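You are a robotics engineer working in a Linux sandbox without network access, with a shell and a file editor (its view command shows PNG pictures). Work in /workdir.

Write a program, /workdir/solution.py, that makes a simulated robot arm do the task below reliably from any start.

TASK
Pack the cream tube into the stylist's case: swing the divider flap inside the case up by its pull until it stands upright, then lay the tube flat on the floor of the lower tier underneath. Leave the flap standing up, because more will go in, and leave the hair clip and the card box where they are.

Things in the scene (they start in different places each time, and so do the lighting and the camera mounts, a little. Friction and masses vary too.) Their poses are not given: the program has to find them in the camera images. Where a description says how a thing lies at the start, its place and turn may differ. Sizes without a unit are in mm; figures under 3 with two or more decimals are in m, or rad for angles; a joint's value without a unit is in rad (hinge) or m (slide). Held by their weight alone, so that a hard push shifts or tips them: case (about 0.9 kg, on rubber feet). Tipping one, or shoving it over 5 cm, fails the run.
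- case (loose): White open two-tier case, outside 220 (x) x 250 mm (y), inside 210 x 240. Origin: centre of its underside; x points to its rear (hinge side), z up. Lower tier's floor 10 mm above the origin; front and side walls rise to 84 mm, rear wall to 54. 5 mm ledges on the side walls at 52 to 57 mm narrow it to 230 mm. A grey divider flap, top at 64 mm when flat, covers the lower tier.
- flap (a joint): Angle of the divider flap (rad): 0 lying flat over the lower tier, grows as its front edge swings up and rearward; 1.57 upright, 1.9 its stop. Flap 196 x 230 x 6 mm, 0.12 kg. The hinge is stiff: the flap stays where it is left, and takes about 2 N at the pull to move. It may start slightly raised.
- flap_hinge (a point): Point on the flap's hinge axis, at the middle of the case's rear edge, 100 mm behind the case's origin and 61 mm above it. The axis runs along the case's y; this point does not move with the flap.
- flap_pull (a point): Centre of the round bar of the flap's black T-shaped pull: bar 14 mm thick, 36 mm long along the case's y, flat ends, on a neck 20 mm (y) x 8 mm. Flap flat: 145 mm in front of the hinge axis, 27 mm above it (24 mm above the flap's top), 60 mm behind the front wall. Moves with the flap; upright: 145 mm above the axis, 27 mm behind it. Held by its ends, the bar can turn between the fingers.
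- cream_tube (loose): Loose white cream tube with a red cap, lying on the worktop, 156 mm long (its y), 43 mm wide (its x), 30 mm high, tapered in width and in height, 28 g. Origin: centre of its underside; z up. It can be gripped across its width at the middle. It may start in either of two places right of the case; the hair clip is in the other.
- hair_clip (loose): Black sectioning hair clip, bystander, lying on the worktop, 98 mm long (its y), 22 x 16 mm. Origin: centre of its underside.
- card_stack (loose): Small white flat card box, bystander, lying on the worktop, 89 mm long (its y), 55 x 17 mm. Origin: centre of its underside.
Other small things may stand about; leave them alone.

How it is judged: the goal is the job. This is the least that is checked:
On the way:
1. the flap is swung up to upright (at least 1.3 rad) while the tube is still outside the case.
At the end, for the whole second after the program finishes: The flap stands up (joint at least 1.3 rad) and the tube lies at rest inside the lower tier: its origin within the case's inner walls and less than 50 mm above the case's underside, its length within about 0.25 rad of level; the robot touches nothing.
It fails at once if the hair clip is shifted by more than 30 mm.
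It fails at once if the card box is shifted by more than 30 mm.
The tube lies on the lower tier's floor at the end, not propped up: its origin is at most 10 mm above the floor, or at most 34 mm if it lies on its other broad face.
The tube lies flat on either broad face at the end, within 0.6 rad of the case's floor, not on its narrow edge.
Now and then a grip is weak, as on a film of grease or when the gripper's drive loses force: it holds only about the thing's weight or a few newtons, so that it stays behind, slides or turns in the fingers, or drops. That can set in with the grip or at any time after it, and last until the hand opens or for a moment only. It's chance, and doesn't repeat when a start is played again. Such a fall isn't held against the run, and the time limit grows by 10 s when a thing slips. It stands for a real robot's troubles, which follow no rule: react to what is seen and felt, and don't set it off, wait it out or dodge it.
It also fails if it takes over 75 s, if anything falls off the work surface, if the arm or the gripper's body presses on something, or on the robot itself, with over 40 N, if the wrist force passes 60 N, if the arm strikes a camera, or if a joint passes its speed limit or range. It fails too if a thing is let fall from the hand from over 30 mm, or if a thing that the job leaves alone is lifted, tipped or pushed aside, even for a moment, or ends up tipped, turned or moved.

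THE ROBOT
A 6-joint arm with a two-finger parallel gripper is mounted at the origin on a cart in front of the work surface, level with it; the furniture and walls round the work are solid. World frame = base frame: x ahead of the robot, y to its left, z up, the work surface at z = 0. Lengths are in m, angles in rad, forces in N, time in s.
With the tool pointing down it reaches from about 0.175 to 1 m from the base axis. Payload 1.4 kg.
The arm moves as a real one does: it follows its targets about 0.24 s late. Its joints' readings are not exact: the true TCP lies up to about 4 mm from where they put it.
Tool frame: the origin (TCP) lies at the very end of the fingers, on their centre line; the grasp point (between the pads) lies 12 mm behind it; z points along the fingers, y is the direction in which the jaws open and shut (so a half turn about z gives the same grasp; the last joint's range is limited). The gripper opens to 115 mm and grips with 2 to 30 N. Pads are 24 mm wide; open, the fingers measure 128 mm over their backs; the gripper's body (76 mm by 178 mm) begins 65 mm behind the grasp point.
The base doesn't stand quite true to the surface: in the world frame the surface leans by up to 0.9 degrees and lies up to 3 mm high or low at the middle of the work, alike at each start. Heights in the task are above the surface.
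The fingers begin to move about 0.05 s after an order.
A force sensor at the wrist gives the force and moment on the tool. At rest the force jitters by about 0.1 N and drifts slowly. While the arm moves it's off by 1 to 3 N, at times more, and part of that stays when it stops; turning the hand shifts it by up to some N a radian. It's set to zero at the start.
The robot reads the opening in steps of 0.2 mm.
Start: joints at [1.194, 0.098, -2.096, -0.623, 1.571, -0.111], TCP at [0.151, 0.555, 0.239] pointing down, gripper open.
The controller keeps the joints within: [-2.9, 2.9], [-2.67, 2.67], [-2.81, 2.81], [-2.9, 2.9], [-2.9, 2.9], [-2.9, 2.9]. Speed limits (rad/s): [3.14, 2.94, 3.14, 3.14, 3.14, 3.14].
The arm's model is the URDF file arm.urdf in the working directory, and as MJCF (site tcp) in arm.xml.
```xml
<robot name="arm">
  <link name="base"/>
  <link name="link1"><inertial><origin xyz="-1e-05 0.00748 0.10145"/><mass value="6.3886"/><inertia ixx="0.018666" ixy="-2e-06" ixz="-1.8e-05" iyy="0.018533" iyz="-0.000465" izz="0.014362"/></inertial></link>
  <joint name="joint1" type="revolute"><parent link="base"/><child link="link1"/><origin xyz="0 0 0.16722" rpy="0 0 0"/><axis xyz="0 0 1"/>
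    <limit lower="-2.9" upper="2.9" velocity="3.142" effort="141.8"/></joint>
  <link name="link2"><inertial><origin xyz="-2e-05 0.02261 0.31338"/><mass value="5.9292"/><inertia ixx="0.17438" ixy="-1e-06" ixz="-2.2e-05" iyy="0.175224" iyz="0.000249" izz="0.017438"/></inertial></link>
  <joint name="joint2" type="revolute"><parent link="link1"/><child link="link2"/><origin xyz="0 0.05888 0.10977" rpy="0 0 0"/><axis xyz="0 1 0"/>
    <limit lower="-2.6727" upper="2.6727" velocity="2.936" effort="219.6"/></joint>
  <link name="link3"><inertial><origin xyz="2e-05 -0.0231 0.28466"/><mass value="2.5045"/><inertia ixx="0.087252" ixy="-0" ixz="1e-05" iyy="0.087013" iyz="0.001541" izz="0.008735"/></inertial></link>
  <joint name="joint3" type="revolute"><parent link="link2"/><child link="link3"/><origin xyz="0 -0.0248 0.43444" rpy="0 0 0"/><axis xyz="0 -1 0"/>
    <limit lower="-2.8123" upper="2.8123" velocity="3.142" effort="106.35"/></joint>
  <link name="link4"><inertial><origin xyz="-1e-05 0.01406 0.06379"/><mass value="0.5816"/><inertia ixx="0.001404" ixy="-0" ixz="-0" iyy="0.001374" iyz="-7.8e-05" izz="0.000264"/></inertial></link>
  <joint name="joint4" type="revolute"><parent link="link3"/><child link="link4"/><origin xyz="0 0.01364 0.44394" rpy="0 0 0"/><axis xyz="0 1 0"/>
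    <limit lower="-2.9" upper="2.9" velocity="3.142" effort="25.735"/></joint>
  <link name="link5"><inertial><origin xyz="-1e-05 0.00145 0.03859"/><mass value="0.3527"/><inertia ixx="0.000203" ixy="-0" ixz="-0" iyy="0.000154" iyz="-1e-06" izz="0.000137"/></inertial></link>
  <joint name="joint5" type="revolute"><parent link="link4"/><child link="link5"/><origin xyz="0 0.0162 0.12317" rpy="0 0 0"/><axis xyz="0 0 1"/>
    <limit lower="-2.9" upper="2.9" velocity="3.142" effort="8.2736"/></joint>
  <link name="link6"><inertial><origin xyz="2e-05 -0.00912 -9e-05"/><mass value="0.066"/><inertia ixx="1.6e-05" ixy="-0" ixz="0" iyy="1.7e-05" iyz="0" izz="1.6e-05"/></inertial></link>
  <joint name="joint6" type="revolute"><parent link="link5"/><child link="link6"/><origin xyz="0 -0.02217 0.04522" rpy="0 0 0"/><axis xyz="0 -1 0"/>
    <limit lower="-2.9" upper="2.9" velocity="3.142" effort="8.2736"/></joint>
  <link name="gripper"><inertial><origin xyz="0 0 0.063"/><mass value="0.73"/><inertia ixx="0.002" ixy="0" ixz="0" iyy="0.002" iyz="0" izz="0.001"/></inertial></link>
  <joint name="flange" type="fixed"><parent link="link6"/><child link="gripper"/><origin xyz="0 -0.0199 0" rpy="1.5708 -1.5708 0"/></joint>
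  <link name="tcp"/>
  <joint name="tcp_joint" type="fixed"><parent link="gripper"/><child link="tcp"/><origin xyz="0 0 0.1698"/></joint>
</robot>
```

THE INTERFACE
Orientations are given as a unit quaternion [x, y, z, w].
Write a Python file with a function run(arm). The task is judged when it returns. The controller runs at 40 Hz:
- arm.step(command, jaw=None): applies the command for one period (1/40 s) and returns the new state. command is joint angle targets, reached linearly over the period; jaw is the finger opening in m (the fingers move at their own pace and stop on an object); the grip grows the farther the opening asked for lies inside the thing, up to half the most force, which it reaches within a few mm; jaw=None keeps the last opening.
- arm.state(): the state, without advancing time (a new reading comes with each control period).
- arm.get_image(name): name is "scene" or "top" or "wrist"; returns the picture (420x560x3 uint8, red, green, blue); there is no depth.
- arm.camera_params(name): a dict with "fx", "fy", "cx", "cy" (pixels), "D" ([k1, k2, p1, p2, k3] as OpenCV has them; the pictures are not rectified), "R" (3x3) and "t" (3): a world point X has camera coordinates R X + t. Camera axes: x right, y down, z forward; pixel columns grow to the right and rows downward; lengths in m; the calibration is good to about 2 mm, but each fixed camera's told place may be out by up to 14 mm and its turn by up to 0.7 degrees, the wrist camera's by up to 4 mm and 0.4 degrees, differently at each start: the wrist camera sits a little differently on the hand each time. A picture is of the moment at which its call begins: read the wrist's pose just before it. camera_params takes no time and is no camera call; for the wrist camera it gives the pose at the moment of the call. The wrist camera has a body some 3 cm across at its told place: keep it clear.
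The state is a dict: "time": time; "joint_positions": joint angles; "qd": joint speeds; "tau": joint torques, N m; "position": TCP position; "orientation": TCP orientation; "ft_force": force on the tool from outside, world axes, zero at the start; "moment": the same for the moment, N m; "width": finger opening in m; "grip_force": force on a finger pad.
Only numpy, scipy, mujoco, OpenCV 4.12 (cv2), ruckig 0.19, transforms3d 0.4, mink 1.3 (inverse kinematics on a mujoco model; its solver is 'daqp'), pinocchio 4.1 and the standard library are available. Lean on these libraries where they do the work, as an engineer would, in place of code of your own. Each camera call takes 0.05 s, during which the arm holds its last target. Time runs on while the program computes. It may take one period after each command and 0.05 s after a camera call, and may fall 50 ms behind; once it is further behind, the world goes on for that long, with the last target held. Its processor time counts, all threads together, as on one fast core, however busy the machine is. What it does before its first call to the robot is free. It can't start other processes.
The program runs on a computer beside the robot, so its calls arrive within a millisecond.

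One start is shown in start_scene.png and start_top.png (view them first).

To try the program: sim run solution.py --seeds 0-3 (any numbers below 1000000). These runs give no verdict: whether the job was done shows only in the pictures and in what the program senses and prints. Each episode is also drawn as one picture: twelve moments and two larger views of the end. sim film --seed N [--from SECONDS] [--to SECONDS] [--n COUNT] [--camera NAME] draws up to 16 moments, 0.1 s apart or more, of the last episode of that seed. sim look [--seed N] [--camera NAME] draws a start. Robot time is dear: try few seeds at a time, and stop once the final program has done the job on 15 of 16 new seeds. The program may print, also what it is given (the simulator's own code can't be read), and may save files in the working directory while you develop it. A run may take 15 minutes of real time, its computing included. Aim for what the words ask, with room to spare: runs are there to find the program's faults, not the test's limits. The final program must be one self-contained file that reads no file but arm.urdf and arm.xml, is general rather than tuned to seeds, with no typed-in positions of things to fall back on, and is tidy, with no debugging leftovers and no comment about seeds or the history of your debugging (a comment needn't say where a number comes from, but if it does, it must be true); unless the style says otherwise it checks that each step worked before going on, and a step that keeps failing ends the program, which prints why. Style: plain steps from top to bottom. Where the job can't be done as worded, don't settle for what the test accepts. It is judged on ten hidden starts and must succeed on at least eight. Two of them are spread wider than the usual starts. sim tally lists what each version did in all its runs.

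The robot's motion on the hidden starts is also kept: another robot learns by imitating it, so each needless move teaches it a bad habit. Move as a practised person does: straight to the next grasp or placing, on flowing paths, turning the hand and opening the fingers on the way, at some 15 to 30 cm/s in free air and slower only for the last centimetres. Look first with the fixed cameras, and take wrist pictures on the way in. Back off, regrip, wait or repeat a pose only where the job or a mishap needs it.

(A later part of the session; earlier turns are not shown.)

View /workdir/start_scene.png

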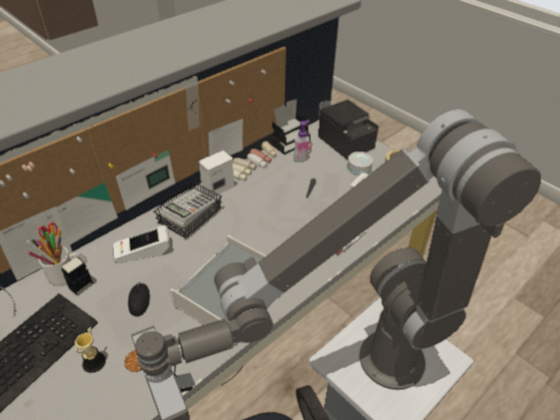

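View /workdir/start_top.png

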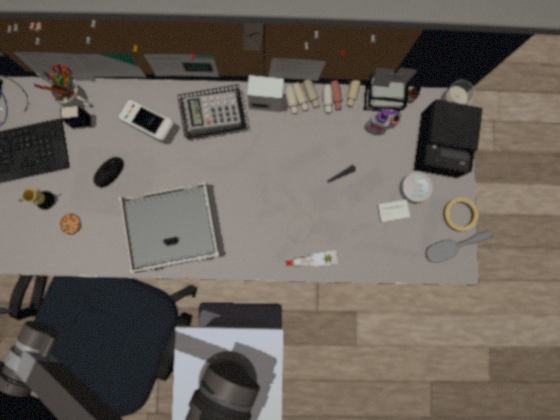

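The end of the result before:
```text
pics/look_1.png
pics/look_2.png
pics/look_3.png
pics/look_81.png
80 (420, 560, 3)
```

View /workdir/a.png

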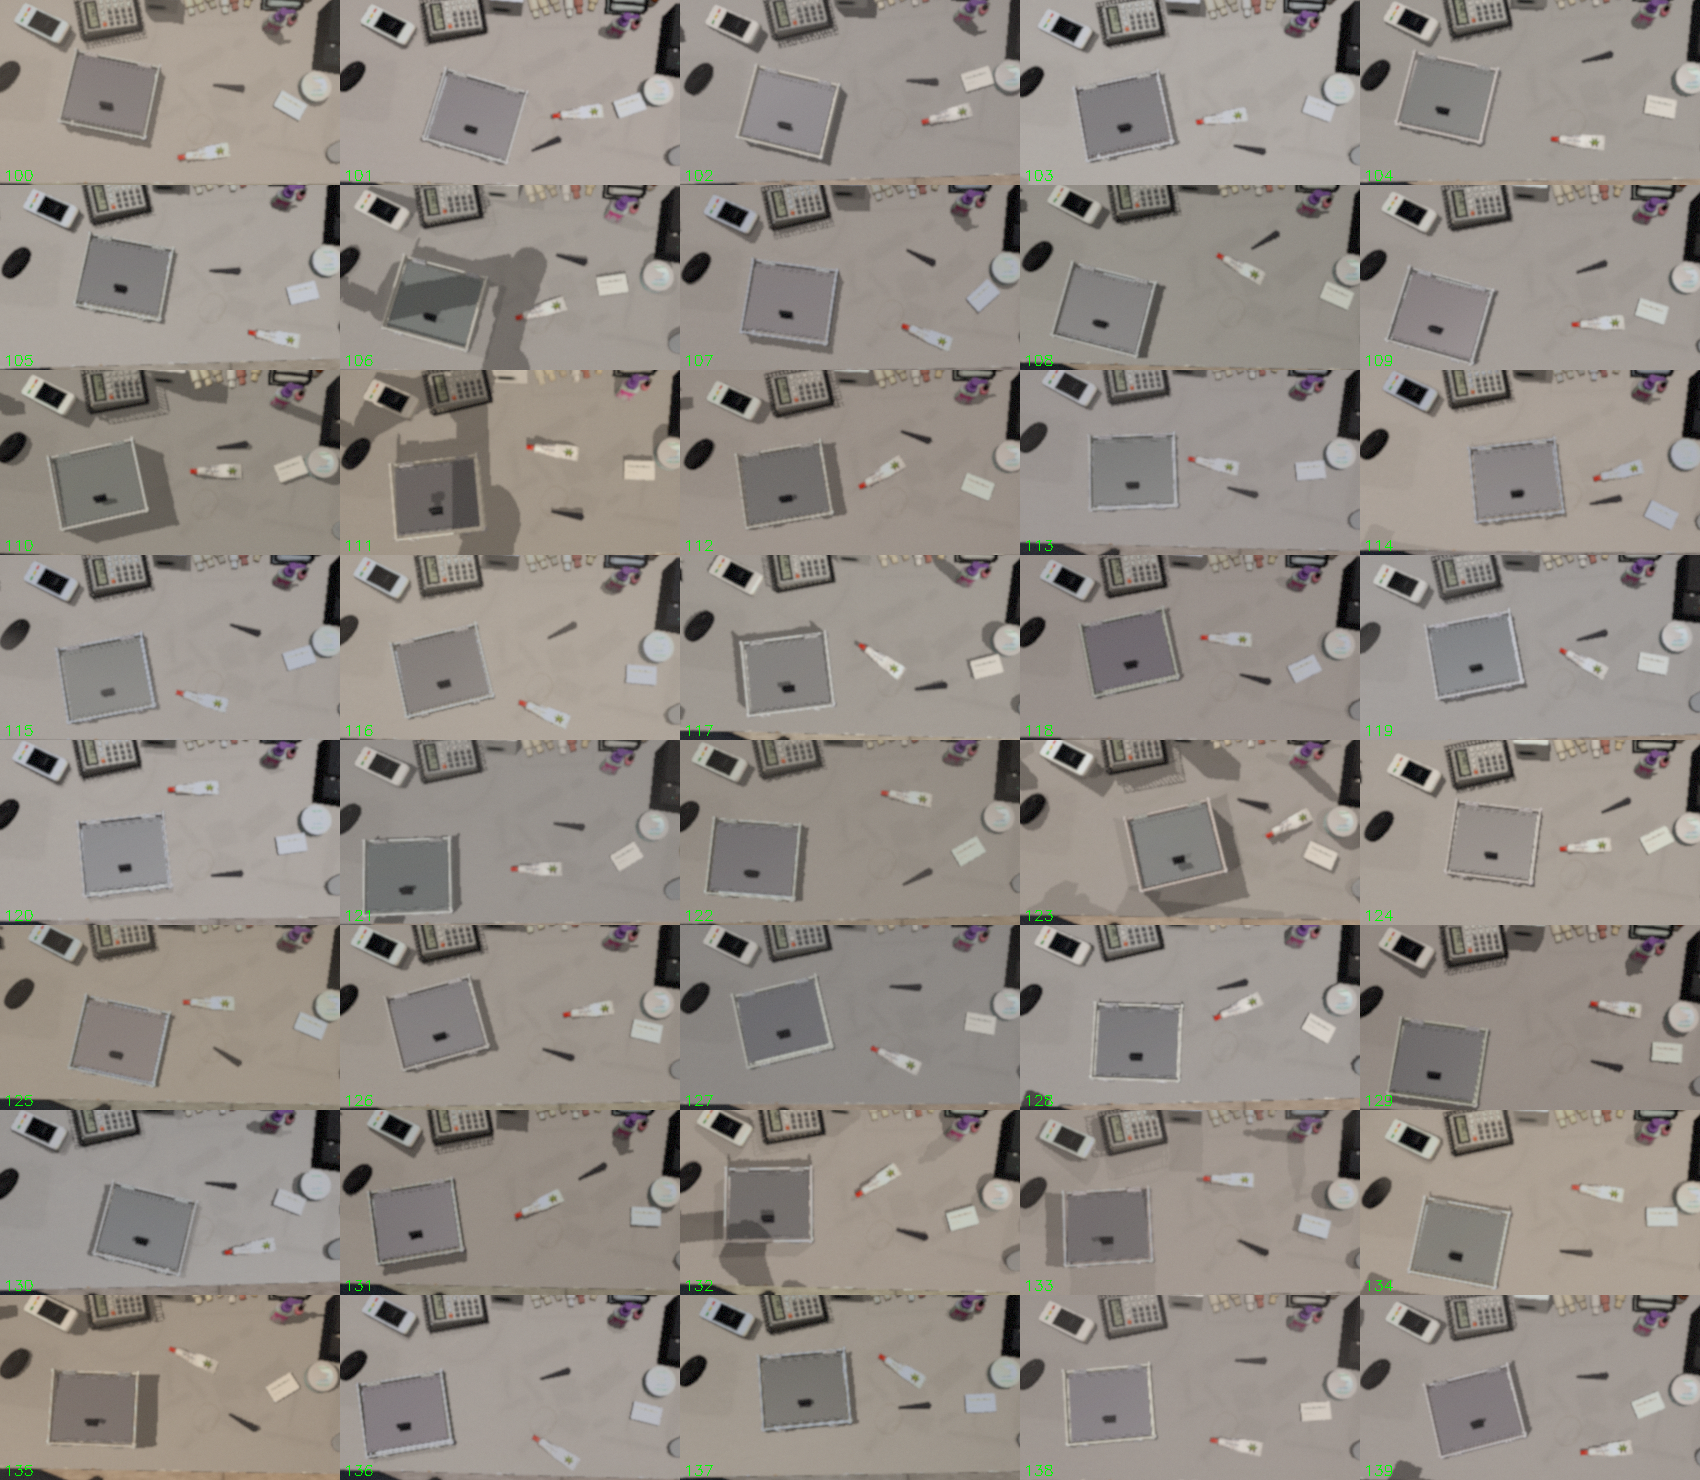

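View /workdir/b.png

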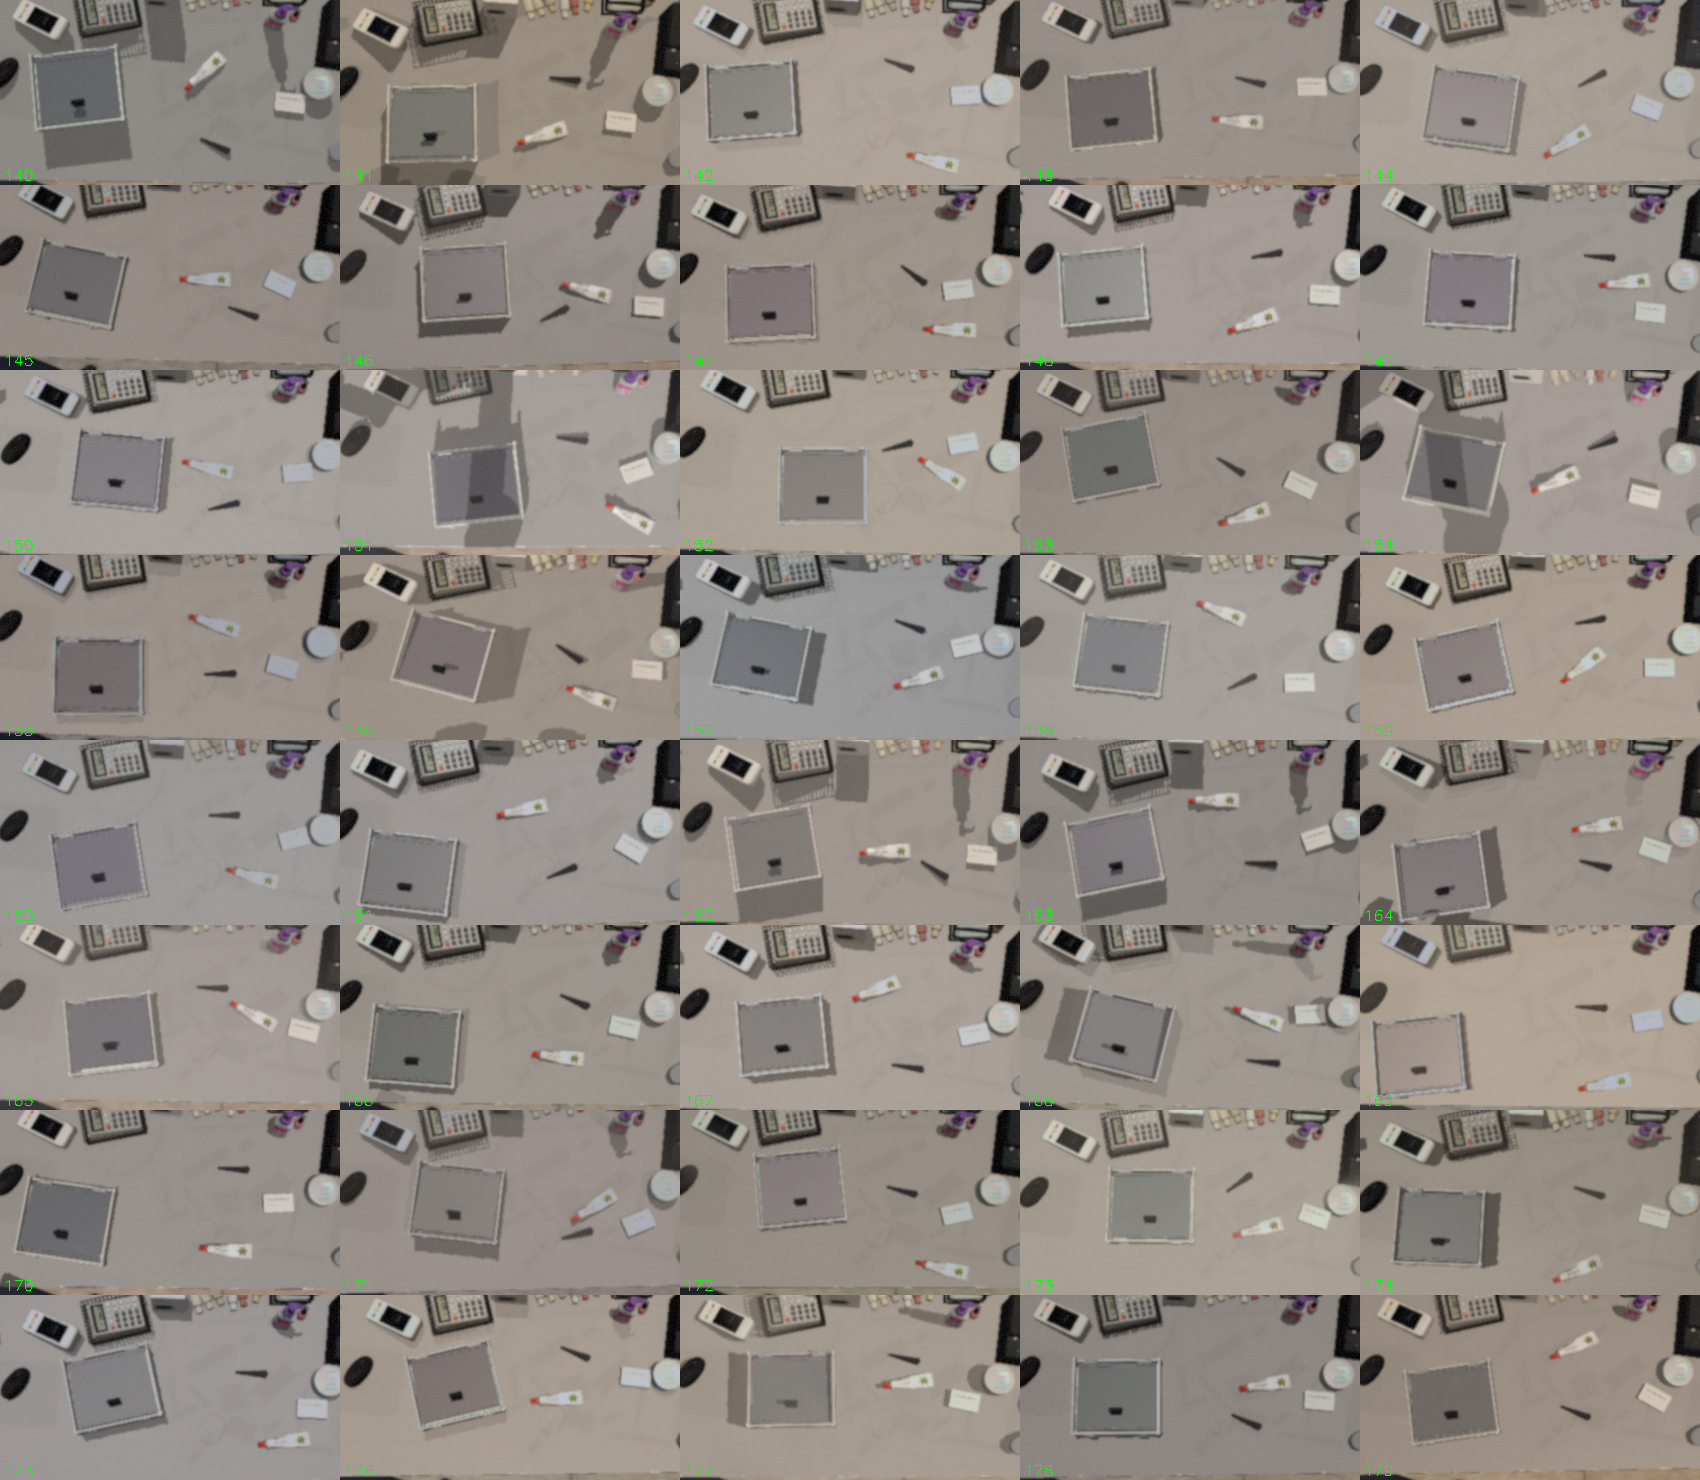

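```bash
cd /workdir; cat > solution.py <<'E'
"""Swing the case's divider flap upright, then lay the cream tube on the floor beneath it.

Poses are plain arrays, with heights counted from the work surface:
    case  [x, y, yaw, flap angle]
    tube  [x, y, height, yaw, pitch]   yaw points from cap to tail, pitch raises the tail
The hand always points down, and its pose is in the world frame: [x, y, z, yaw].
"""
import cv2
import mink
import mujoco
import numpy as np
import ruckig
from scipy.spatial.transform import Rotation

cv2.setNumThreads(1)

DT = 1 / 40
TRIES = 4

# The work surface as the arm's readings place it, measured once by touch.
SURFACE_HEIGHT = 0.0018
SURFACE_SLOPE = np.array([0.0015, -0.011])

FLOOR = 0.010                       # lower tier's floor
RIM = 0.084                         # top of the front and side walls
WALL_X, WALL_Y = 0.1075, 0.1225     # centre lines of the walls
HINGE_X, HINGE_Z = 0.100, 0.061
BAR_RADIUS, BAR_HALF = 0.007, 0.018
UPRIGHT = 1.60

# The tube's outline from above: place along its length, half width, height.
TUBE_SHAPE = np.array([[-0.052, 0.0133, 0.017], [-0.029, 0.0142, 0.016], [0.0, 0.0172, 0.014],
                       [0.026, 0.0197, 0.011], [0.078, 0.0213, 0.006]])
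TUBE_HALF = 0.078
CAP = np.array([-0.068, 0.0, 0.020])

PAD_DEPTH = 0.012                   # grasp point behind the fingertips
TIP_CLEARANCE = 0.004               # fingertips above what the tube lies on
PULL_OPEN, PULL_SHUT, PULL_HELD = 0.066, 0.026, 0.032
TUBE_OPEN, TUBE_SHUT, TUBE_HELD = 0.060, 0.015, 0.021
PACK_X = -0.012                     # here the gripper's body clears both the flap and the front wall
CARRY_HEIGHT = 0.150
OVER_FLAP = 0.285                   # fingertips clear the upright flap
BESIDE_FLAP = 0.220                 # this far to the side, hand and tube clear it
FAST, SLOW = 0.28, 0.07
ACCELERATION, JERK = 0.9, 7.0
TURN_RADIUS = 0.17                  # counts a turn of the hand as path length


class Failure(Exception):
    """A step that could not be done."""


# ---------------------------------------------------------------- geometry

def surface(xy):
    return SURFACE_HEIGHT + np.asarray(xy)[..., :2] @ SURFACE_SLOPE


def on_surface(x0, y0, yaw, x, y, z):
    """World points of the points x, y, z of a frame that stands on the leaning surface."""
    c, s = np.cos(yaw), np.sin(yaw)
    x, y = x0 + c * x - s * y, y0 + s * x + c * y
    gx, gy = SURFACE_SLOPE
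    return np.stack([x - gx * z, y - gy * z, z + SURFACE_HEIGHT + gx * x + gy * y], -1)


def columns(poses):
    """The parameters of one pose, or of a batch of poses shaped to broadcast over points."""
    return poses if poses.ndim == 1 else poses.T[..., None]


def from_case(case, points):
    x0, y0, yaw, _ = columns(case)
    return on_surface(x0, y0, yaw, *np.moveaxis(np.asarray(points, float), -1, 0))


def to_case(case, point):
    """Place of a world point in the case's ground plan."""
    c, s = np.cos(case[2]), np.sin(case[2])
    return np.array([[c, s], [-s, c]]) @ (point[:2] - case[:2])


def from_tube(tube, points):
    x0, y0, height, yaw, pitch = columns(tube)
    x, y, z = np.moveaxis(np.asarray(points, float), -1, 0)
    c, s = np.cos(pitch), np.sin(pitch)
    return on_surface(x0, y0, yaw, c * x - s * z, y, height + s * x + c * z)


def pull_centre(case):
    angle = columns(case)[3]
    c, s = np.cos(angle), np.sin(angle)
    return from_case(case, np.stack([HINGE_X - 0.145 * c + 0.027 * s, 0 * c,
                                     HINGE_Z + 0.145 * s + 0.027 * c], -1))


def pull_grasp(case, angle):
    """Hand pose that holds the pull by its ends with the flap at this angle."""
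    return np.r_[pull_centre(np.r_[case[:3], angle]) - [0, 0, PAD_DEPTH], case[2]]


def nearest_half_turn(yaw, near):
    return near + (yaw - near + np.pi / 2) % np.pi - np.pi / 2


def tube_grasp(tube, near_yaw):
    """Hand pose that holds the tube across its width at the middle."""
    return np.r_[from_tube(tube, [0, 0, TIP_CLEARANCE]), nearest_half_turn(tube[3], near_yaw)]


def raised(pose, dz):
    return pose + [0, 0, dz, 0]


def in_case(case, point):
    return bool(np.all(np.abs(to_case(case, point)) < [WALL_X, WALL_Y]))


# ---------------------------------------------------------------- vision

class View:
    """A picture with its calibration."""

    def __init__(self, params, image):
        self.K = np.array([[params["fx"], 0, params["cx"]], [0, params["fy"], params["cy"]], [0, 0, 1]])
        self.D = np.array(params["D"], float)
        self.R = np.array(params["R"], float)
        self.eye = -self.R.T @ params["t"]
        self.image = image
        # On a log scale an edge has the same contrast in light and in shadow.
        grey = cv2.cvtColor(image, cv2.COLOR_RGB2GRAY).astype(np.float32)
        self.light = cv2.GaussianBlur(np.log(grey + 15), (0, 0), 0.9)

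    def project(self, points):
        local = (points - self.eye) @ self.R.T
        u, v = local[..., 0] / local[..., 2], local[..., 1] / local[..., 2]
        lens = 1 + self.D[0] * np.minimum(u * u + v * v, 2)
        return np.stack([u * lens * self.K[0, 0] + self.K[0, 2], v * lens * self.K[1, 1] + self.K[1, 2]], -1)

    def locate(self, pixel, z):
        """World points at the heights z on a pixel's ray."""
        ray = np.r_[cv2.undistortPoints(np.array([[pixel]], float), self.K, self.D).ravel(), 1] @ self.R
        return self.eye + np.multiply.outer((z - self.eye[2]) / ray[2], ray)

    def sample(self, points, layer=None):
        """Values of a layer (by default the brightness) at a 2-D array of world points."""
        return cv2.remap(self.light if layer is None else layer, self.project(points).astype(np.float32),
                         None, cv2.INTER_LINEAR, borderMode=cv2.BORDER_REPLICATE)

    def pixel_size(self, point):
        return np.linalg.norm(point - self.eye) / self.K[0, 0]


def search(score, best, *stages):
    """Coarse-to-fine grid search. A stage maps parameter indices to (reach, step)."""
    for stage in stages:
        axes = [[0.0]] * len(best)
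        for index, (reach, step) in stage.items():
            count = round(reach / step)
            axes[index] = np.arange(-count, count + 1) * step
        grid = best + np.stack(np.meshgrid(*axes), -1).reshape(-1, len(best))
        scores = score(grid)
        best = grid[scores.argmax()]
    return best, scores.max()


def wall_tops(out):
    """12 points along the top of the right, left, front and rear wall, moved outward by out."""
    x, y = WALL_X + out, WALL_Y + out
    ends = [([-0.1, -y, RIM], [0.08, -y, RIM]), ([-0.1, y, RIM], [0.08, y, RIM]),
            ([-x, -0.11, RIM], [-x, 0.11, RIM]), ([x, -0.11, 0.054], [x, 0.11, 0.054])]
    return np.vstack([np.linspace(a, b, 12) for a, b in ends])


def find_case(view):
    """Find the case in the top view: a dark spot, the pull, within four thin bright walls."""
    dark = cv2.blur(cv2.morphologyEx(view.light, cv2.MORPH_BLACKHAT, np.ones((15, 15))), (9, 5))
    rough = cv2.morphologyEx(view.light, cv2.MORPH_GRADIENT, np.ones((3, 3))) > 0.08
    plain = cv2.blur(rough.astype(np.float32), (35, 29)) < 0.6
    rows, cols = np.nonzero((dark == cv2.dilate(dark, np.ones((7, 7)))) & (dark > 0.1) & plain)
    strips = np.vstack([wall_tops(out) for out in np.arange(-5, 6) * 0.003])
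    yaws = np.arange(-1.2, 1.2, 0.04)
    best, best_score = None, 0.15
    for k in np.argsort(-dark[rows, cols])[:40]:
        x, y, _ = view.locate((cols[k], rows[k]), 0.095)
        cases = np.c_[x + 0.044 * np.cos(yaws), y + 0.044 * np.sin(yaws), yaws, 0 * yaws]
        across = view.sample(from_case(cases, strips)).reshape(len(yaws), -1, 4, 12)
        ridge = 2 * across[:, 2:-2] - across[:, :-4] - across[:, 4:]
        walls = np.tanh(4 * ridge).mean(3).max(1)
        scores = (walls.mean(1) + walls.min(1)) / 2
        if scores.max() > best_score:
            best, best_score = cases[scores.argmax()], scores.max()
    return best


def pad_edges(width, out):
    """Points on the tip and the two long edges of both finger pads, in the tool frame."""
    x = 0.012 + out
    ends = [([-x, -0.004], [-x, -0.025]), ([x, -0.004], [x, -0.025]), ([-0.009, out], [0.009, out])]
    outline = np.vstack([np.linspace(a, b, 6) for a, b in ends])
    return np.vstack([np.insert(outline, 1, y, axis=1) for y in (-width / 2, width / 2)])


def fit_camera_shift(view, state):
    """How far the wrist camera sits from its told place (tool frame), from where it sees the black pads."""
    tool = Rotation.from_quat(state["orientation"]).as_matrix()

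    def score(shifts):
        outside, inside = (view.sample((pad_edges(state["width"], out) - shifts[:, None]) @ tool.T
                                       + state["position"]) for out in (0.001, -0.001))
        return np.tanh(outside - inside).mean(1)

    shift, quality = search(score, np.zeros(3), {0: (0.005, 0.001), 1: (0.005, 0.0005), 2: (0.006, 0.002)},
                            {0: (0.0012, 0.0003), 1: (0.0004, 0.0002), 2: (0.002, 0.0005)})
    return shift if quality > 0.1 else np.zeros(3)


def pull_score(view, cases, gap):
    """How much darker than its surroundings the pull's bar is, along its ends and its free edge."""
    centre = pull_centre(cases)
    yaw = columns(cases)[2]
    along = np.stack([-np.sin(yaw), np.cos(yaw), 0 * yaw], -1)
    ahead = np.cross(along, centre - view.eye)
    ahead *= np.where(cases[:, 3, None, None] < 0.6, 1, -1) / np.linalg.norm(ahead, axis=-1, keepdims=True)

    def outline(out):
        end, side = BAR_HALF + out, BAR_RADIUS + out
        points = np.vstack([np.linspace([-0.015, side], [0.015, side], 6),
                            np.linspace([end, -0.004], [end, 0.004], 4),
                            np.linspace([-end, -0.004], [-end, 0.004], 4)])
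        return view.sample(centre + points[:, :1] * along + points[:, 1:] * ahead)

    return np.tanh(1.5 * (outline(gap) - outline(-gap))).mean(1)


def rim_score(view, cases, gap):
    """Contrast at the inner and outer edge of the side and front walls' tops."""
    inside, inner, outer, outside = (view.sample(from_case(cases, wall_tops(edge + side)[:36]))
                                     for edge in (-0.0025, 0.0025) for side in (-gap, gap))
    return (np.tanh(3 * (inner - inside)) + np.tanh(3 * abs(outer - outside))).mean(1) / 2


def fit_case(views, case, reach):
    """Refine the case's pose and the flap's angle in wrist views. None if they don't show it."""
    def score(cases, gap):
        return sum(pull_score(v, cases, gap) + rim_score(v, cases, gap) for v in views) / len(views)

    case, _ = search(lambda c: pull_score(views[-1], c, 0.002), case, {0: (reach, 0.002), 1: (reach, 0.002)})
    case, _ = search(lambda c: rim_score(views[-1], c, 0.0012), case,
                     {1: (0.008, 0.001), 2: (0.06, 0.012)}, {0: (0.007, 0.0005)})
    fine = {0: (0.0004, 0.0004), 1: (0.0003, 0.0003), 2: (0.003, 0.003), 3: (0.01, 0.005)}
    case, quality = search(lambda c: score(c, 0.0007), case, {3: (0.3, 0.01)}, fine, fine, fine)
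    return case if quality > 0.3 else None


def fit_flap(view, case):
    """The flap's angle from a close wrist view of the pull. None if it isn't seen."""
    case, quality = search(lambda c: pull_score(view, c, 0.0007), case, {1: (0.004, 0.0005), 3: (0.45, 0.005)})
    return case if quality > 0.25 else None


def tube_edges(out):
    """Points on the outline of the tube's white body, moved outward by out."""
    x = np.linspace(-0.05, 0.072, 14)
    y, z = (np.interp(x, TUBE_SHAPE[:, 0], TUBE_SHAPE[:, k]) for k in (1, 2))
    tail = np.linspace([TUBE_HALF + out, -0.015, z[-1]], [TUBE_HALF + out, 0.015, z[-1]], 4)
    return np.vstack([np.c_[x, y + out, z], np.c_[x, -y - out, z], tail])


def cap_edges(out):
    side = 0.0075 + out
    return CAP + [[-0.005, side, 0], [0.004, side, 0], [-0.005, -side, 0], [0.004, -side, 0],
                  [-0.01 - out, -0.003, 0], [-0.01 - out, 0.003, 0], [0.01 + out, 0, 0.005]]


def redness(view):
    red, green, blue = cv2.split(cv2.GaussianBlur(view.image, (0, 0), 0.8).astype(np.float32))
    return (red - np.maximum(green, blue) - np.abs(green - blue) / 2) / (red + 20)


def tube_score(view, red, tubes, gap):
    """Contrast along the outline of the white body and of the red cap."""
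    body = np.tanh(5 * (view.sample(from_tube(tubes, tube_edges(-gap)))
                        - view.sample(from_tube(tubes, tube_edges(gap)))))
    cap = np.tanh(4 * (view.sample(from_tube(tubes, cap_edges(-gap)), red)
                       - view.sample(from_tube(tubes, cap_edges(gap)), red)))
    # On the case's white floor the tube's edge may be the darker side.
    return 0.75 * np.maximum(body, -0.5 * body).mean(1) + 0.25 * cap.mean(1)


def find_tube(view, case, near=None):
    """Find the lying tube: try each red spot as its cap and turn the body's outline about it."""
    red = redness(view)
    count, _, stats, centres = cv2.connectedComponentsWithStats((red > 0.22).astype(np.uint8))
    yaws = np.arange(-np.pi, np.pi, 0.02)
    best, best_score = None, 0.35
    for k in range(1, count):
        cap = view.locate(centres[k], CAP[2])
        pixel = view.pixel_size(cap)
        if not 8e-5 < stats[k, cv2.CC_STAT_AREA] * pixel ** 2 < 9e-4:
            continue
        if near is not None and np.linalg.norm(cap[:2] - near[:2]) > 0.15:
            continue
        height = FLOOR if in_case(case, cap) else 0.0
        cap = view.locate(centres[k], surface(cap) + height + CAP[2])
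        tubes = np.c_[0 * yaws, 0 * yaws, height + 0 * yaws, yaws, 0 * yaws]
        tubes[:, :2] = cap[:2] - from_tube(tubes, [CAP])[:, 0, :2]
        gap = max(0.0015, 1.3 * pixel)
        tube = tubes[tube_score(view, red, tubes, max(gap, 0.003)).argmax()]
        tube, score = search(lambda t: tube_score(view, red, t, gap), tube,
                             {0: (0.003, 0.0015), 1: (0.003, 0.0015), 3: (0.03, 0.015)},
                             {0: (0.001, 0.0005), 1: (0.001, 0.0005), 3: (0.007, 0.007)})
        if score > best_score:
            best, best_score = tube, score
    return best


# ---------------------------------------------------------------- motion

class Hand:
    """Moves the hand along jerk-limited strokes. Strokes that overlap in time add up to a rounded path."""

    def __init__(self, arm):
        model = mujoco.MjModel.from_xml_path("arm.xml")
        self.joints = mink.Configuration(model)
        self.task = mink.FrameTask("tcp", "site", position_cost=1.0, orientation_cost=0.3)
        self.limits = [mink.ConfigurationLimit(model),
                       mink.VelocityLimit(model, {f"joint{k}": 2.4 for k in range(1, 7)})]
        self.arm = arm
        self.state = arm.state()
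        self.joints.update(np.array(self.state["joint_positions"]))
        self.goal = self.pose       # where the strokes under way will end
        self.target = self.pose     # what was last sent
        self.strokes = []
        self.jaw = None
        self.camera_shift = None

    @property
    def pose(self):
        ahead = Rotation.from_quat(self.state["orientation"]).apply([1, 0, 0])
        return np.r_[self.state["position"], np.arctan2(ahead[1], ahead[0])]

    @property
    def width(self):
        return self.state["width"]

    @property
    def force(self):
        return np.array(self.state["ft_force"])

    def distance(self, pose):
        return np.linalg.norm(self.state["position"] - pose[:3])

    def look(self, camera):
        state = self.arm.state()
        view = View(self.arm.camera_params(camera), self.arm.get_image(camera))
        if camera == "wrist":
            if self.camera_shift is None:
                self.camera_shift = fit_camera_shift(view, state)
            view.eye += Rotation.from_quat(state["orientation"]).apply(self.camera_shift)
        return view

    def follow(self, path, length, speed):
        """Start a stroke along path(0..1), which begins at the present goal."""
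        wish = ruckig.InputParameter(1)
        wish.target_position = [length]
        wish.max_velocity, wish.max_acceleration, wish.max_jerk = [speed], [ACCELERATION], [JERK]
        profile = ruckig.Trajectory(1)
        ruckig.Ruckig(1).calculate(wish, profile)
        self.goal = path(1.0)
        self.strokes.append([path(profile.at_time(t)[0][0] / length) - self.goal
                             for t in np.arange(DT, profile.duration, DT)])

    def head_for(self, goal, speed=FAST):
        """Start a straight stroke."""
        start, change = self.goal, goal - self.goal
        length = max(np.linalg.norm(change[:3]), TURN_RADIUS * abs(change[3]), 1e-4)
        self.follow(lambda s: start + s * change, length, speed)

    def step(self):
        self.strokes = [stroke for stroke in self.strokes if stroke]
        self.target = self.goal + sum(stroke.pop(0) for stroke in self.strokes)
        turn = mink.SO3.from_rpy_radians(np.pi, 0.0, self.target[3])
        self.task.set_target(mink.SE3.from_rotation_and_translation(turn, self.target[:3]))
        for _ in range(2):
            speeds = mink.solve_ik(self.joints, [self.task], DT / 2, "daqp", 1e-6, limits=self.limits)
            self.joints.integrate_inplace(speeds, DT / 2)
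        self.state = self.arm.step(self.joints.q.copy(), self.jaw)

    def run(self, overlap=0.0, until=None):
        """Play the strokes up to their last overlap seconds. True if until() broke in first."""
        while max(map(len, self.strokes), default=0) * DT > overlap:
            if until and until():
                return True
            self.step()
        return False

    def move(self, goal, speed=FAST, overlap=0.0, until=None):
        self.head_for(goal, speed)
        return self.run(overlap, until)

    def wait(self, done, seconds):
        """Keep going until done(), at most for so long. Tells whether it came true."""
        for _ in range(round(seconds / DT)):
            if done():
                return True
            self.step()
        return done()

    def halt(self):
        self.goal, self.strokes = self.target, []

    def arrive(self, within):
        self.wait(lambda: self.distance(self.goal) < within, 0.4)

    def grip(self, opening, held):
        """Shut the fingers. Tells whether they stopped on something at least held wide."""
        self.jaw = opening
        self.wait(lambda: self.state["grip_force"] > 10 or self.width < held, 0.8)
        return self.width > held

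    def release(self, opening):
        free = min(self.width + 0.012, opening - 0.003)
        self.jaw = opening
        self.wait(lambda: self.width > free, 0.8)


# ---------------------------------------------------------------- steps

def survey(hand):
    """Find the case and the tube with the top camera."""
    for _ in range(TRIES):
        view = hand.look("top")
        case = find_case(view)
        tube = None if case is None else find_tube(view, case)
        if tube is not None:
            return case, tube
    raise Failure("the top camera doesn't show the " + ("case" if case is None else "tube"))


def approach_pull(hand, case):
    """Fly to just above the pull. Two wrist views on the way fix the case's pose and the flap's angle."""
    hand.jaw = PULL_OPEN
    over = raised(pull_grasp(case, 0.0), 0.16)
    hand.move(over, overlap=0.5)
    hand.head_for(raised(over, -0.08), 0.15)
    hand.wait(lambda: hand.distance(over) < 0.075, 1.0)
    views = []
    for _ in range(TRIES):
        views = [hand.look("wrist")]
        seen = fit_case(views, np.r_[case[:3], 0.1], reach=0.036)
        if seen is not None:
            break
        hand.wait(lambda: False, 0.15)
    else:
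        raise Failure("the wrist camera doesn't show the case")
    above = raised(pull_grasp(seen, seen[3]), 0.03)
    hand.head_for(above, 0.15)
    hand.wait(lambda: hand.distance(above) < 0.06, 1.0)
    closer = fit_case(views + [hand.look("wrist")], seen, reach=0.002)
    return seen if closer is None else closer


def swing_flap(hand, case):
    """Grip the pull and lead it round the hinge. Returns about how far the flap came."""
    hand.run(overlap=0.3)
    hand.move(pull_grasp(case, case[3]), SLOW)
    hand.arrive(0.006)
    if not hand.grip(PULL_SHUT, PULL_HELD):
        return case[3]
    start, rest = case[3], hand.force
    hand.follow(lambda s: pull_grasp(case, start + s * (UPRIGHT - start)), 0.1475 * abs(UPRIGHT - start), 0.16)
    if hand.run(until=lambda: hand.width < PULL_HELD or np.linalg.norm(hand.force - rest) > 18):
        hand.halt()
        angles = np.linspace(start, UPRIGHT, 80)
        reached = min(angles, key=lambda angle: hand.distance(pull_grasp(case, angle)))
        return max(start, reached - 0.15) if hand.width < PULL_HELD else reached
    hand.arrive(0.004)
    return UPRIGHT


def raise_flap(hand, case):
    """Swing the flap up, let go and see that it stands. If the pull slipped, take it again where it is."""
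    for _ in range(TRIES):
        case = np.r_[case[:3], swing_flap(hand, case)]
        hand.release(PULL_OPEN)
        off = raised(pull_grasp(case, case[3] + 0.05), 0.03)
        hand.head_for(off, 0.15)
        if case[3] < UPRIGHT:
            hand.run()
            hand.arrive(0.005)
        seen = fit_flap(hand.look("wrist"), case)
        if seen is None:
            raise Failure("lost sight of the flap's pull")
        case = seen
        if case[3] > UPRIGHT - 0.09:
            return case
    raise Failure("the pull keeps slipping before the flap is upright")


def run(arm):
    hand = Hand(arm)
    try:
        case, tube = survey(hand)
        case = approach_pull(hand, case)
        case = raise_flap(hand, case)
        hand.move(np.r_[hand.goal[:2], OVER_FLAP, hand.goal[3]], overlap=0.35)
        hand.jaw = TUBE_OPEN
        grasp = tube_grasp(tube, np.arctan2(tube[1], tube[0]) - 0.9)
        share = min(1, BESIDE_FLAP / abs(to_case(case, tube)[1]))
        hand.move(hand.goal + share * (grasp - hand.goal) * [1, 1, 0, 1], overlap=0.42)
        hand.move(raised(grasp, 0.12), overlap=0.42)
        hand.head_for(raised(grasp, 0.05), 0.15)
        hand.wait(lambda: hand.distance(grasp) < 0.14, 1.0)
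        tube = find_tube(hand.look("wrist"), case, tube)
        grasp = tube_grasp(tube, grasp[3])
        hand.move(raised(grasp, 0.03), 0.15, overlap=0.25)
        hand.move(grasp, SLOW)
        hand.arrive(0.005)
        hand.grip(TUBE_SHUT, TUBE_HELD)
        hand.move(raised(grasp, CARRY_HEIGHT), overlap=0.42)
        x, y = to_case(case, tube)
        spot = np.r_[from_case(case, [PACK_X, 0, FLOOR + TIP_CLEARANCE]), case[2] - np.pi / 2]
        if x > PACK_X:
            hand.move(np.r_[from_case(case, [PACK_X, -0.19, CARRY_HEIGHT]), spot[3]], overlap=0.42)
        hand.move(raised(spot, CARRY_HEIGHT - 0.014), overlap=0.4)
        hand.move(raised(spot, 0.02), overlap=0.4)
        hand.look("wrist")
        hand.run(0.25)
        hand.move(spot, 0.05)
        hand.arrive(0.002)
        hand.release(TUBE_OPEN)
        hand.move(raised(spot, 0.11))
        print(find_tube(hand.look("wrist"), case, spot), spot)
    except Failure as reason:
        print("Stopped:", reason)
E
cat > harness.py <<'E'

# ---- dev harness
import pickle as _pk, time as _tm
np.set_printoptions(precision=4,suppress=True,linewidth=170)
_run=run; _L={'steps':[],'pics':[],'calls':[]}; _Q=[0]
_search=search
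def search(*a):
    r=_search(*a); _Q[0]=r[1]; return r
def _wrap(n):
    f=globals()[n]
    def g(*a,**k):
        t=_tm.process_time(); r=f(*a,**k)
        _L['calls'].append((n,len(_L['pics'])-1,[x for x in a if isinstance(x,np.ndarray)],r))
        print(f"{_L['steps'][-1][2]['time'] if _L['steps'] else 0:5.2f} {n} {r} q={_Q[0]:.2f} {1e3*(_tm.process_time()-t):.0f}ms"); return r
    globals()[n]=g
for _n in [n for n in list(globals()) if n.startswith(('fit_','find_'))]+['swing_flap']: _wrap(_n)
def _fault(s,jaw): return jaw
class _Arm:
    def __init__(s,a): s.a=a; s.state=a.state; s.camera_params=a.camera_params
    def step(s,q,jaw=None):
        jaw=_fault(s.a.state(),jaw)
        r=s.a.step(q,jaw); _L['steps'].append((q,jaw,r)); return r
    def get_image(s,n):
        st=s.a.state(); p=s.a.camera_params(n); i=s.a.get_image(n); _L['pics'].append((n,p,i,st)); return i
def run(arm):
    try: _run(_Arm(arm))
    finally:
        k=int(abs(_L['pics'][0][1]['t'][0])*1e7)%100000; print('id',k); _pk.dump(_L,open(f'd/run_{k}.pkl','wb'))
E
cat > go.sh <<'E'
cat solution.py harness.py $2 > dev.py; sim run dev.py --seeds $1 --film | sed 's/(forces smoothed.*limit)//' | grep -v printed:
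E
cat > t4.py <<'E'
import solution as S, pickle,glob,cv2,numpy as np,time,sys
P=pickle.load(open('d/start_83759.pkl','rb'))['top'][0]
items=[(f[7:10],P,cv2.imread(f)[...,::-1].copy()) for f in sorted(glob.glob('d/look_*'))]+[(f[8:-4],*pickle.load(open(f,'rb'))['top']) for f in sorted(glob.glob('d/start_*'))]
rec={}
def tr(fr,ev,a):
    n=fr.f_code.co_name
    if n not in('find_case','find_tube'): return None
    def l(fr,ev,a):
        d=fr.f_locals
        if 'scores' in d and n=='find_case': rec[n].add(round(float(d['scores'].max()),3))
        if 'score' in d and n=='find_tube': rec[n].add(round(float(d['score']),3))
        return l
    return l
I=[];R=[]
for n,p,im in items:
    rec={'find_case':{0,-1},'find_tube':{0,-1}}
    v=S.View(p,im);sys.settrace(tr);t=time.time();c=S.find_case(v);tb=S.find_tube(v,c);t=time.time()-t;sys.settrace(None)
    R.append([int(n),*sorted(rec['find_case'])[-2:],*sorted(rec['find_tube'])[-2:],t])
    im=im.copy()
    for q in v.project(np.vstack([S.from_case(c,S.wall_tops(0))]+([S.from_tube(tb,S.tube_edges(0))] if tb is not None else []))): cv2.circle(im,tuple(np.round(q).astype(int).tolist()),1,(0,255,0),-1)
    I.append(cv2.resize(im[105:290,100:440],None,fx=.65,fy=.65,interpolation=cv2.INTER_AREA))
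np.set_printoptions(precision=2,suppress=True);R=np.array(R)
for k,s in((2,1),(1,-1),(4,1),(3,-1)): print(R[np.argsort(s*R[:,k])[:4]])
cv2.imwrite('a.png',np.vstack([np.hstack(I[i:i+8]) for i in range(0,96,8)])[...,::-1])
E
python3 t4.py
```

View /workdir/a.png

```text
[[  120.       0.2      0.34     0.61     0.64     0.07]
 [  172.       0.2      0.34     0.59     0.64     0.07]
 [77088.       0.17     0.34     0.58     0.62     0.06]
 [  101.       0.21     0.37     0.55     0.64     0.06]]
[[14055.       0.3      0.54     0.61     0.65     0.06]
 [  105.       0.25     0.59     0.56     0.66     0.06]
 [  140.       0.25     0.71     0.63     0.81     0.06]
 [  176.       0.25     0.47     0.59     0.62     0.06]]
[[100.     0.13   0.61   0.55   0.56   0.09]
 [116.     0.17   0.46   0.54   0.58   0.06]
 [125.     0.17   0.38   0.57   0.58   0.07]
 [144.     0.18   0.44   0.56   0.6    0.07]]
[[178.     0.17   0.65   0.67   0.69   0.06]
 [131.     0.21   0.61   0.66   0.68   0.06]
 [168.     0.2    0.64   0.66   0.75   0.06]
 [129.     0.2    0.61   0.66   0.74   0.06]]
```

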